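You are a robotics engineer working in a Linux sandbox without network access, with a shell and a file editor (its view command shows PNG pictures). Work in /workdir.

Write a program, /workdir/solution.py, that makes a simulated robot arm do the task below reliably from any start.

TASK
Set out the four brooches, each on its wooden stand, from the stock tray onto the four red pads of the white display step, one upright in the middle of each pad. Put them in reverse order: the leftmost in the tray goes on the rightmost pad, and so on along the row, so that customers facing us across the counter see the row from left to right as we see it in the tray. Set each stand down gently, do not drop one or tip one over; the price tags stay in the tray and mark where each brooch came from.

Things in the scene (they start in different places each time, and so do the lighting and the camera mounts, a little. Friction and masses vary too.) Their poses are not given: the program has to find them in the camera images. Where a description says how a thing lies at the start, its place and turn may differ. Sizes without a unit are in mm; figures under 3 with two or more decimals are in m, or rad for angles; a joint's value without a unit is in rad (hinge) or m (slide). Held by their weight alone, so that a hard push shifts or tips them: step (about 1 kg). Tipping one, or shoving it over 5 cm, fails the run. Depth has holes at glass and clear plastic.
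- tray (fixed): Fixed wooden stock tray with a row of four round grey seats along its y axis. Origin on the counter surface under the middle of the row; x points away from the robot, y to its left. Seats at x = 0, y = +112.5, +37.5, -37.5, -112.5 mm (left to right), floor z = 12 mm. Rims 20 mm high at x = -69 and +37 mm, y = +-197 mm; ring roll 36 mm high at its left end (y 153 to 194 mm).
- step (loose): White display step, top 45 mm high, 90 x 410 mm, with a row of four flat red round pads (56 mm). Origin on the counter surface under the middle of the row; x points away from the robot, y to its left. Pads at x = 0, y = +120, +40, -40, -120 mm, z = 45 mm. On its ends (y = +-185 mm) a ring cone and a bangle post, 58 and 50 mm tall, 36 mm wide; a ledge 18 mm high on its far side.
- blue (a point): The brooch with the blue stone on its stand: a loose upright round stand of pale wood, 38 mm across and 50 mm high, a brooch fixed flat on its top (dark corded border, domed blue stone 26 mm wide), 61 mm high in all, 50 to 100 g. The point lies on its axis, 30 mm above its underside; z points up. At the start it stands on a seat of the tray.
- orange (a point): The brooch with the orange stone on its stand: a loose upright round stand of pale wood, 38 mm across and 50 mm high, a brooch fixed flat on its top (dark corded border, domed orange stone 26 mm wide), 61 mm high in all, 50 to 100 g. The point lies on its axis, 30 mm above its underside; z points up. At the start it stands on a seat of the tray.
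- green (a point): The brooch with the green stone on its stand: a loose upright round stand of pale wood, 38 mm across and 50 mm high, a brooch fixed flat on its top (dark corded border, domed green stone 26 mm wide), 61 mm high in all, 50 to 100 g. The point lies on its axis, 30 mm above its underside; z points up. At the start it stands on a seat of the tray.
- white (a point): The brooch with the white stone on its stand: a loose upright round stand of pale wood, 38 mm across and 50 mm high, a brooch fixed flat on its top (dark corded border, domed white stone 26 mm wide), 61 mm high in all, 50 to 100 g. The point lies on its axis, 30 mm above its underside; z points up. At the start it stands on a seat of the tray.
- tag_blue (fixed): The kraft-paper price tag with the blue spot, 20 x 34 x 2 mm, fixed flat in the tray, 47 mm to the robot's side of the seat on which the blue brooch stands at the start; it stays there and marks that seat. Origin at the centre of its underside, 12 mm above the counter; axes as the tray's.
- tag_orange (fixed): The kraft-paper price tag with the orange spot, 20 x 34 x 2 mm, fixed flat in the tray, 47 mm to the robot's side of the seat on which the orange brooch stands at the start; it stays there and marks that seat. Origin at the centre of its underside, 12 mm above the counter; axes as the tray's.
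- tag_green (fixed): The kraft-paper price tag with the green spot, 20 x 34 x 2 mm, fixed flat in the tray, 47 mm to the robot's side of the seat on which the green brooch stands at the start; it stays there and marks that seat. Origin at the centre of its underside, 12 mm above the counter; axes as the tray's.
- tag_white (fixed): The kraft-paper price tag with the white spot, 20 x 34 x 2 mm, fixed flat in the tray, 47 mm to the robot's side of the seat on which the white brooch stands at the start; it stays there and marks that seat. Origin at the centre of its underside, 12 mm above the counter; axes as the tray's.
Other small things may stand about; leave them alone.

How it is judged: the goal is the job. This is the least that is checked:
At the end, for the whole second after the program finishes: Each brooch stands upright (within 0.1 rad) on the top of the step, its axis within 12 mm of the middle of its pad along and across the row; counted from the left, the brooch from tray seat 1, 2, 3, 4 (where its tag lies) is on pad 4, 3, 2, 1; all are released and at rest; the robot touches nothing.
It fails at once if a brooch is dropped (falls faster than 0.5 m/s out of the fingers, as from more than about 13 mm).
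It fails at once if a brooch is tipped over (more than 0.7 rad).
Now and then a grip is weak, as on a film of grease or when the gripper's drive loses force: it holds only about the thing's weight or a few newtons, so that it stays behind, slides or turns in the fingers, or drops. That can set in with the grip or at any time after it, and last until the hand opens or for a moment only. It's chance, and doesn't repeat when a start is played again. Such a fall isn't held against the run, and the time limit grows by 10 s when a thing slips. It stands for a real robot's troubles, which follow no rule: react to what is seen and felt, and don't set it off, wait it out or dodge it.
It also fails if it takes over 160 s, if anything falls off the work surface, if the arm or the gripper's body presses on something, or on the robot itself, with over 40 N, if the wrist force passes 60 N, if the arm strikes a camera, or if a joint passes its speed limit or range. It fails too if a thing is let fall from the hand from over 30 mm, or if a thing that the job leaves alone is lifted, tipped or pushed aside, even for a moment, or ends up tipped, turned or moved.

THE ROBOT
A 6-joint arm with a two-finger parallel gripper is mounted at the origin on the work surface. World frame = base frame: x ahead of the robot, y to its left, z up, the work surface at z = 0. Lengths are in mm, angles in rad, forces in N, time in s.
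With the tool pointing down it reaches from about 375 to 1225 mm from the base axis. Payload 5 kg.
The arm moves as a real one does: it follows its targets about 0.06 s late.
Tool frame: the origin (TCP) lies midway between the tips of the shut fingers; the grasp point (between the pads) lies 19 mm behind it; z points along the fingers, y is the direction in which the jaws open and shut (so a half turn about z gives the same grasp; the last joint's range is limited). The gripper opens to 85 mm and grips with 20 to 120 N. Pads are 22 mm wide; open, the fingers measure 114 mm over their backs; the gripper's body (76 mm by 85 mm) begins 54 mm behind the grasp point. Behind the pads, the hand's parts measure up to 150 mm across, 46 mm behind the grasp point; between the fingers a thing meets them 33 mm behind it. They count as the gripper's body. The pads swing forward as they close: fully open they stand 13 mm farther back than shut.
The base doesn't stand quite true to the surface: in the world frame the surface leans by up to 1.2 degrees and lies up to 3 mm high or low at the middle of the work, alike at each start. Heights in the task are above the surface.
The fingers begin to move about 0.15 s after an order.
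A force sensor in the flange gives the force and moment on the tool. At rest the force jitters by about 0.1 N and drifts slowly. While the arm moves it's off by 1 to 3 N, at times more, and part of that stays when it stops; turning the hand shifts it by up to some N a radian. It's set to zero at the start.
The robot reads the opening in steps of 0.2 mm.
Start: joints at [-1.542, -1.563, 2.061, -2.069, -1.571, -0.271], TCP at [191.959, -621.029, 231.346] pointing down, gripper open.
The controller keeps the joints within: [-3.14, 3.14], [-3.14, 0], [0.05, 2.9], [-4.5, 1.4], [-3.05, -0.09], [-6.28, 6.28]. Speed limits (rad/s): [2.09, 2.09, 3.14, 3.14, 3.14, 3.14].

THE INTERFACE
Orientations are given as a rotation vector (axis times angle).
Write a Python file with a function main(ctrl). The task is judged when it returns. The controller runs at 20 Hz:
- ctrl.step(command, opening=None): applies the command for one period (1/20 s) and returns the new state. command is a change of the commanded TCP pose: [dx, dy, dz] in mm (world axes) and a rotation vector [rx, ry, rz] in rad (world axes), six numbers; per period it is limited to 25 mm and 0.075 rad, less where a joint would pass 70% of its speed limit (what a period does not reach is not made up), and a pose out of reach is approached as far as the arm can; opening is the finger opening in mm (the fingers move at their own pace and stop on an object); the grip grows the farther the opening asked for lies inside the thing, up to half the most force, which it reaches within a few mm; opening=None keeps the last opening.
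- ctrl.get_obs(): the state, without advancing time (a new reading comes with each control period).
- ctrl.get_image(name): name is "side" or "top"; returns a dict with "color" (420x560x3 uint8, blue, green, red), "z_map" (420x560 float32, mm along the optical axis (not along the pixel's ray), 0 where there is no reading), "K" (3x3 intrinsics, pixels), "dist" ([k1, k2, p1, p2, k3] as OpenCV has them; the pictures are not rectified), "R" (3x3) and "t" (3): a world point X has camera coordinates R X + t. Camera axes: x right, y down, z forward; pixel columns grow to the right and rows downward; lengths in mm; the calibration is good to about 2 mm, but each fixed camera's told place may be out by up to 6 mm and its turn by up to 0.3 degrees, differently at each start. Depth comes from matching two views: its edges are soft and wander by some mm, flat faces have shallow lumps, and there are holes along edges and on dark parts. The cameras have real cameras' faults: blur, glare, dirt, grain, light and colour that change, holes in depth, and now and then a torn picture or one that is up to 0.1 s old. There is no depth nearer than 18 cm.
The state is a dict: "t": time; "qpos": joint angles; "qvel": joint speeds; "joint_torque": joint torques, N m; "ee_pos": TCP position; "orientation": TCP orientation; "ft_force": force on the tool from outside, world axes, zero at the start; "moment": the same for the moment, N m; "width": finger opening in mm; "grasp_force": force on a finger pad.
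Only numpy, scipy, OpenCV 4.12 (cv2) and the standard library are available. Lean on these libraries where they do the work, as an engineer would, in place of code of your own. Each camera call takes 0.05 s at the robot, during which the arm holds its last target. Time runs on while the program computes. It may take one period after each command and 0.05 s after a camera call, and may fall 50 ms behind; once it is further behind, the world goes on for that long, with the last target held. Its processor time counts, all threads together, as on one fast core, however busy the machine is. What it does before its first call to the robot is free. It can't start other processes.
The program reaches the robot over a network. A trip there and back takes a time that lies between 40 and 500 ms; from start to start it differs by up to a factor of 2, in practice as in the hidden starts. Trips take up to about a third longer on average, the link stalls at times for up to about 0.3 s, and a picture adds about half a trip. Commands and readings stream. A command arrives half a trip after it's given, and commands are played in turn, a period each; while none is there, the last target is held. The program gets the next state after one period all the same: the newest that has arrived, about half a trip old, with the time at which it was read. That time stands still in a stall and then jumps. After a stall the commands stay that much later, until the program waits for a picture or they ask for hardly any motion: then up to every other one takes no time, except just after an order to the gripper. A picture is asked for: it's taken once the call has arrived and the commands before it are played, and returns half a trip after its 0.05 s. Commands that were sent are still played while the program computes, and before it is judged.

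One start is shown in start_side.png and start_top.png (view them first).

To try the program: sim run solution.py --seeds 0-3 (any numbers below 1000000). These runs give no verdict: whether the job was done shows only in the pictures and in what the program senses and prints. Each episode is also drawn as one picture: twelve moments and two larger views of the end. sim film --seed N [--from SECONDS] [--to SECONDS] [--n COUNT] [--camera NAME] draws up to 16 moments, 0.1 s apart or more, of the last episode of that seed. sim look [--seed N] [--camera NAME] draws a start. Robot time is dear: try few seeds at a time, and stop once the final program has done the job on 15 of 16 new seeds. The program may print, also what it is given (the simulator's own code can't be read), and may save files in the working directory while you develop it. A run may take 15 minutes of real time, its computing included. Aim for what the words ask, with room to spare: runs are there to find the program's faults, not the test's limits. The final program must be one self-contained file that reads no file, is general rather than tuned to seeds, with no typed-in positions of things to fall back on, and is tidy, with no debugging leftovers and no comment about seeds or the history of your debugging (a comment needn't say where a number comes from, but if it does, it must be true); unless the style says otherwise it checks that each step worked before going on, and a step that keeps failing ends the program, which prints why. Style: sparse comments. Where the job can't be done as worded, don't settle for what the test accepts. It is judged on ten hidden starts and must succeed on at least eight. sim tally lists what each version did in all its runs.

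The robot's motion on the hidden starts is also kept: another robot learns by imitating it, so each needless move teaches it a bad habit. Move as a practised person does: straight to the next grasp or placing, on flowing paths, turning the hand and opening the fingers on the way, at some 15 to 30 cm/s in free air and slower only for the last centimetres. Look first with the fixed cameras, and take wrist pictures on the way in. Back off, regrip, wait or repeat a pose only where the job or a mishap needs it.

View /workdir/start_side.png

View /workdir/start_top.png

```bash
cd /workdir; ls -la; sim --help; sim run --help; sim look --help; sim film --help; python3 -V; nproc
```

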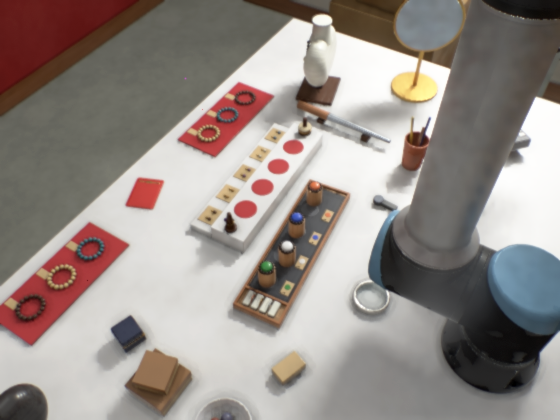

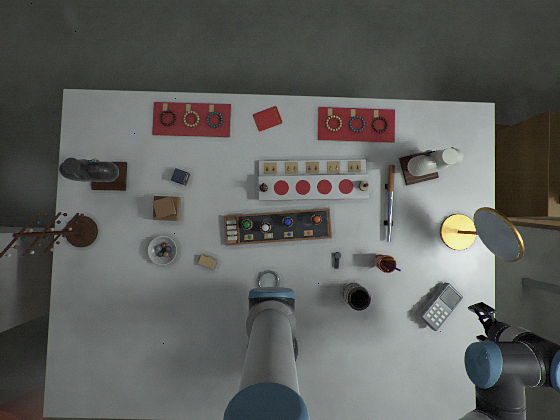

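```text
total 644
drwxr-xr-x  3 agent agent   4096 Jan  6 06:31 .
drwxr-xr-x 23 root  root    4096 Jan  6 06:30 ..
drwxr-xr-x  2 agent agent   4096 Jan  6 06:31 pics
-rw-r--r--  1 agent agent 254049 Jan  1  1970 start_side.png
-rw-r--r--  1 agent agent 388899 Jan  1  1970 start_top.png
usage: sim [-h] {run,look,film,tally} ...

positional arguments:
  {run,look,film,tally}

options:
  -h, --help            show this help message and exit
usage: sim run [-h] [--seeds SEEDS] [--film] program

positional arguments:
  program

options:
  -h, --help     show this help message and exit
  --seeds SEEDS
  --film
usage: sim look [-h] [--seed SEED] [--camera CAMERA]

options:
  -h, --help       show this help message and exit
  --seed SEED
  --camera CAMERA
usage: sim film [-h] [--seed SEED] [--from START] [--to STOP] [--n N]
                [--camera CAMERA]

options:
  -h, --help       show this help message and exit
  --seed SEED
  --from START
  --to STOP
  --n N
  --camera CAMERA
Python 3.13.15
4
```

```bash
cd /workdir; mkdir -p d; cat > cap.py <<'E'
import numpy as np, pickle, time, os
def main(ctrl):
    o=ctrl.get_obs(); print(o)
    D={}
    for n in ['top','side','top','side']:
        D.setdefault(n,[]).append(ctrl.get_image(n)); print(ctrl.get_obs()['t'])
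    k=len(os.listdir('d'))
    pickle.dump(D,open('d/c%d_%d.pk'%(k,int(D['top'][0]['color'].sum())%10000),'wb'))
    for n in D:
        i=D[n][0]; print(n,i['K'],i['dist'],i['R'],-i['R'].T@i['t'])
E
sim run cap.py --seeds 0-5; ls d pics
```

```text
seed 0: ran (3.0 s)
  peaks (forces smoothed over 0.04 s; joint_speed as a share of its limit): {'wrist_N': 0.04, 'joint_speed': 0.0}
  printed:
    {'t': 0.0, 'qpos': array([-1.54201111, -1.56330598,  2.06122108, -2.06879594, -1.5707996 ,
           -0.27102873]), 'qvel': array([ 0.00064893, -0.00033527, -0.00111322, -0.00059665, -0.00087699,
           -0.0001286 ]), 'joint_torque': array([-7.85971004e-01, -4.14069312e+01, -4.16878890e+01, -4.13838667e+00,
           -1.83633421e-02,  3.06867493e-03]), 'ee_pos': array([ 191.95224064, -621.01798686,  231.33630379]), 'orientation': array([ 2.52823650e+00, -1.86472352e+00,  7.78017358e-05]), 'ft_force': array([0., 0., 0.]), 'moment': array([-7.95415457e-05, -1.11917496e-03,  6.77000572e-04]), 'grasp_force': 0.0, 'width': 85.32000000000001}
    0.2667
    0.7167
    1.1417
    1.5917
    top [[320.4075    0.      281.24125]
     [  0.      320.45125 205.6675 ]
     [  0.        0.        1.     ]] [-0.03299  0.0374   0.00034 -0.00014 -0.01302] [[-0.00732199 -0.99993177 -0.00910137]
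     [-0.99733852  0.00796266 -0.07247394]
     [ 0.07254147  0.00854649 -0.99732878]] [ 462.92731657  -47.11972083 1194.06237557]
    side [[534.53166667   0.         277.62166667]
     [  0.         534.38       211.76333333]
     [  0.           0.           1.        ]] [0. 0. 0. 0. 0.] [[-0.80298565 -0.59599237 -0.00267167]
     [-0.46125693  0.62428174 -0.63048739]
     [ 0.37743355 -0.50504    -0.77619489]] [  78.44502158  588.47261404 1012.53099437]
seed 1: ran (3.7 s)
  peaks (forces smoothed over 0.04 s; joint_speed as a share of its limit): {'wrist_N': 0.04, 'joint_speed': 0.0}
  printed:
    {'t': 0.0, 'qpos': array([-1.54199765, -1.56329364,  2.0612023 , -2.06880934, -1.57079579,
           -0.27099312]), 'qvel': array([-0.00019937,  0.00026272, -0.00093229, -0.00013716,  0.00148356,
            0.00094176]), 'joint_torque': array([-7.84311564e-01, -4.14169659e+01, -4.16841016e+01, -4.13725024e+00,
           -9.90720112e-03,  7.13385105e-03]), 'ee_pos': array([ 191.9621373 , -621.03043456,  231.34185737]), 'orientation': array([ 2.52820517e+00, -1.86474363e+00,  1.01717695e-04]), 'ft_force': array([0., 0., 0.]), 'moment': array([0.01297187, 0.00864742, 0.00488794]), 'grasp_force': 0.0, 'width': 85.32000000000001}
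    0.3917
    1.025
    1.6167
    2.2333
    top [[320.4075    0.      281.24125]
     [  0.      320.45125 205.6675 ]
     [  0.        0.        1.     ]] [-0.03299  0.0374   0.00034 -0.00014 -0.01302] [[-0.02007516 -0.99970637 -0.01357049]
     [-0.99638806  0.02112499 -0.08224699]
     [ 0.08250951  0.01187036 -0.99651958]] [ 445.21579575  -36.78240494 1215.06665564]
    side [[534.53166667   0.         277.62166667]
     [  0.         534.38       211.76333333]
     [  0.           0.           1.        ]] [0. 0. 0. 0. 0.] [[-0.82352861 -0.56659347 -0.02779316]
     [-0.42786699  0.65256949 -0.62536621]
     [ 0.37246538 -0.5031152  -0.77983629]] [  77.87008462  602.63939424 1027.10377189]
seed 2: ran (3.22 s)
  peaks (forces smoothed over 0.04 s; joint_speed as a share of its limit): {'wrist_N': 0.04, 'joint_speed': 0.0}
  printed:
    {'t': 0.0, 'qpos': array([-1.54197953, -1.56329318,  2.06121096, -2.0687972 , -1.57081044,
           -0.27098232]), 'qvel': array([-0.00035235, -0.00050318,  0.00089533,  0.0003565 ,  0.00088916,
           -0.00103061]), 'joint_torque': array([-7.85943514e-01, -4.14237113e+01, -4.16881880e+01, -4.13853923e+00,
           -1.76689795e-02, -5.50452297e-03]), 'ee_pos': array([ 191.96890444, -621.01871196,  231.33472804]), 'orientation': array([ 2.52821821e+00, -1.86473896e+00,  6.30129334e-05]), 'ft_force': array([0., 0., 0.]), 'moment': array([-0.00019913,  0.00188453,  0.00142111]), 'grasp_force': 0.0, 'width': 85.32000000000001}
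    0.3083
    0.7667
    1.225
    1.7833
    top [[320.4075    0.      281.24125]
     [  0.      320.45125 205.6675 ]
     [  0.        0.        1.     ]] [-0.03299  0.0374   0.00034 -0.00014 -0.01302] [[ 0.01440433 -0.99978968  0.01459866]
     [-0.99684651 -0.01549832 -0.07782573]
     [ 0.07803562 -0.01343159 -0.99686009]] [ 456.59184457  -19.88816313 1220.67676747]
    side [[534.53166667   0.         277.62166667]
     [  0.         534.38       211.76333333]
     [  0.           0.           1.        ]] [0. 0. 0. 0. 0.] [[-0.80771196 -0.58942022 -0.01360854]
     [-0.4500407   0.63129582 -0.63160822]
     [ 0.38087367 -0.50403312 -0.77516828]] [  73.93092266  606.32727092 1048.86557794]
seed 3: ran (2.79 s)
  peaks (forces smoothed over 0.04 s; joint_speed as a share of its limit): {'wrist_N': 0.03, 'joint_speed': 0.0}
  printed:
    {'t': 0.0, 'qpos': array([-1.54199258, -1.56329561,  2.06119751, -2.06879873, -1.57077767,
           -0.27100022]), 'qvel': array([-5.54368555e-04,  6.59390310e-04,  2.49492760e-04,  6.00687717e-04,
           -9.64768845e-05, -7.42531518e-04]), 'joint_torque': array([-7.92348280e-01, -4.14350442e+01, -4.16899120e+01, -4.12995404e+00,
           -1.40579153e-02, -1.08966400e-03]), 'ee_pos': array([ 191.97051948, -621.02882873,  231.34478836]), 'orientation': array([ 2.52822795e+00, -1.86473670e+00,  1.20383068e-04]), 'ft_force': array([0., 0., 0.]), 'moment': array([-0.01021204,  0.00159949,  0.00778489]), 'grasp_force': 0.0, 'width': 85.32000000000001}
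    0.275
    0.6417
    0.975
    1.3917
    top [[320.4075    0.      281.24125]
     [  0.      320.45125 205.6675 ]
     [  0.        0.        1.     ]] [-0.03299  0.0374   0.00034 -0.00014 -0.01302] [[ 0.02356515 -0.99951889 -0.02016606]
     [-0.99858046 -0.02256962 -0.04824606]
     [ 0.0477677   0.02127436 -0.99863189]] [ 469.61296486  -36.69625789 1221.52643432]
    side [[534.53166667   0.         277.62166667]
     [  0.         534.38       211.76333333]
     [  0.           0.           1.        ]] [0. 0. 0. 0. 0.] [[-0.81413423 -0.58064705 -0.00587   ]
     [-0.43719084  0.61958244 -0.65190626]
     [ 0.38216439 -0.52817289 -0.75827685]] [  57.98433567  612.31880764 1013.29341895]
seed 4: ran (3.12 s)
  peaks (forces smoothed over 0.04 s; joint_speed as a share of its limit): {'wrist_N': 0.04, 'joint_speed': 0.0}
  printed:
    {'t': 0.0, 'qpos': array([-1.54199447, -1.56329308,  2.06120716, -2.06878793, -1.57079298,
           -0.27100114]), 'qvel': array([-9.85702119e-05,  3.36959242e-04, -2.33677326e-04, -6.33668873e-04,
           -4.20328242e-04,  1.63202955e-04]), 'joint_torque': array([-7.87278057e-01, -4.14296487e+01, -4.16899463e+01, -4.13550459e+00,
           -2.45125764e-02, -4.17981299e-03]), 'ee_pos': array([ 191.9646649 , -621.02089395,  231.33591306]), 'orientation': array([ 2.52823400e+00, -1.86474306e+00,  7.92057336e-05]), 'ft_force': array([0., 0., 0.]), 'moment': array([ 0.00181154, -0.00338817,  0.01585499]), 'grasp_force': 0.0, 'width': 85.32000000000001}
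    0.3167
    0.725
    1.2083
    1.6833
    top [[320.4075    0.      281.24125]
     [  0.      320.45125 205.6675 ]
     [  0.        0.        1.     ]] [-0.03299  0.0374   0.00034 -0.00014 -0.01302] [[ 0.01225967 -0.99958083 -0.02622726]
     [-0.99619922 -0.00994769 -0.08653418]
     [ 0.08623701  0.02718846 -0.99590359]] [ 446.23942117  -49.92244735 1218.31892057]
    side [[534.53166667   0.         277.62166667]
     [  0.         534.38       211.76333333]
     [  0.           0.           1.        ]] [0. 0. 0. 0. 0.] [[-0.82989082 -0.55780972 -0.01138209]
     [-0.43675694  0.66221633 -0.60886197]
     [ 0.34716653 -0.50031775 -0.79319452]] [  93.36193472  575.33446674 1041.49414278]
seed 5: ran (3.38 s)
  peaks (forces smoothed over 0.04 s; joint_speed as a share of its limit): {'wrist_N': 0.04, 'joint_speed': 0.0}
  printed:
    {'t': 0.0, 'qpos': array([-1.54199157, -1.56330735,  2.06120366, -2.06881926, -1.57079043,
           -0.27101805]), 'qvel': array([ 0.00036883,  0.00134112, -0.00048281, -0.00118099,  0.00052393,
           -0.00014789]), 'joint_torque': array([-7.86521129e-01, -4.14436738e+01, -4.16976110e+01, -4.13197756e+00,
           -2.65664292e-02,  3.57037581e-03]), 'ee_pos': array([ 191.96750783, -621.03064385,  231.35078966]), 'orientation': array([ 2.52822263e+00, -1.86469599e+00,  1.29914457e-04]), 'ft_force': array([0., 0., 0.]), 'moment': array([-0.0152587 , -0.00536665, -0.00130178]), 'grasp_force': 0.0, 'width': 85.32000000000001}
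    0.4833
    0.9583
    1.4333
    1.9417
    top [[320.4075    0.      281.24125]
     [  0.      320.45125 205.6675 ]
     [  0.        0.        1.     ]] [-0.03299  0.0374   0.00034 -0.00014 -0.01302] [[-0.01632736 -0.99984665  0.00633138]
     [-0.99758743  0.01586249 -0.06758483]
     [ 0.06747404 -0.00741959 -0.99769344]] [ 455.25529064  -24.84062556 1206.35906205]
    side [[534.53166667   0.         277.62166667]
     [  0.         534.38       211.76333333]
     [  0.           0.           1.        ]] [0. 0. 0. 0. 0.] [[-0.82107594 -0.56983671 -0.03347273]
     [-0.42154067  0.64484716 -0.63755439]
     [ 0.38488669 -0.50937045 -0.76967784]] [  60.84300208  599.26863552 1032.34536757]
6 run
d:
c0_3501.pk
c1_4917.pk
c2_258.pk
c3_4329.pk
c4_1241.pk
c5_3329.pk

pics:
```

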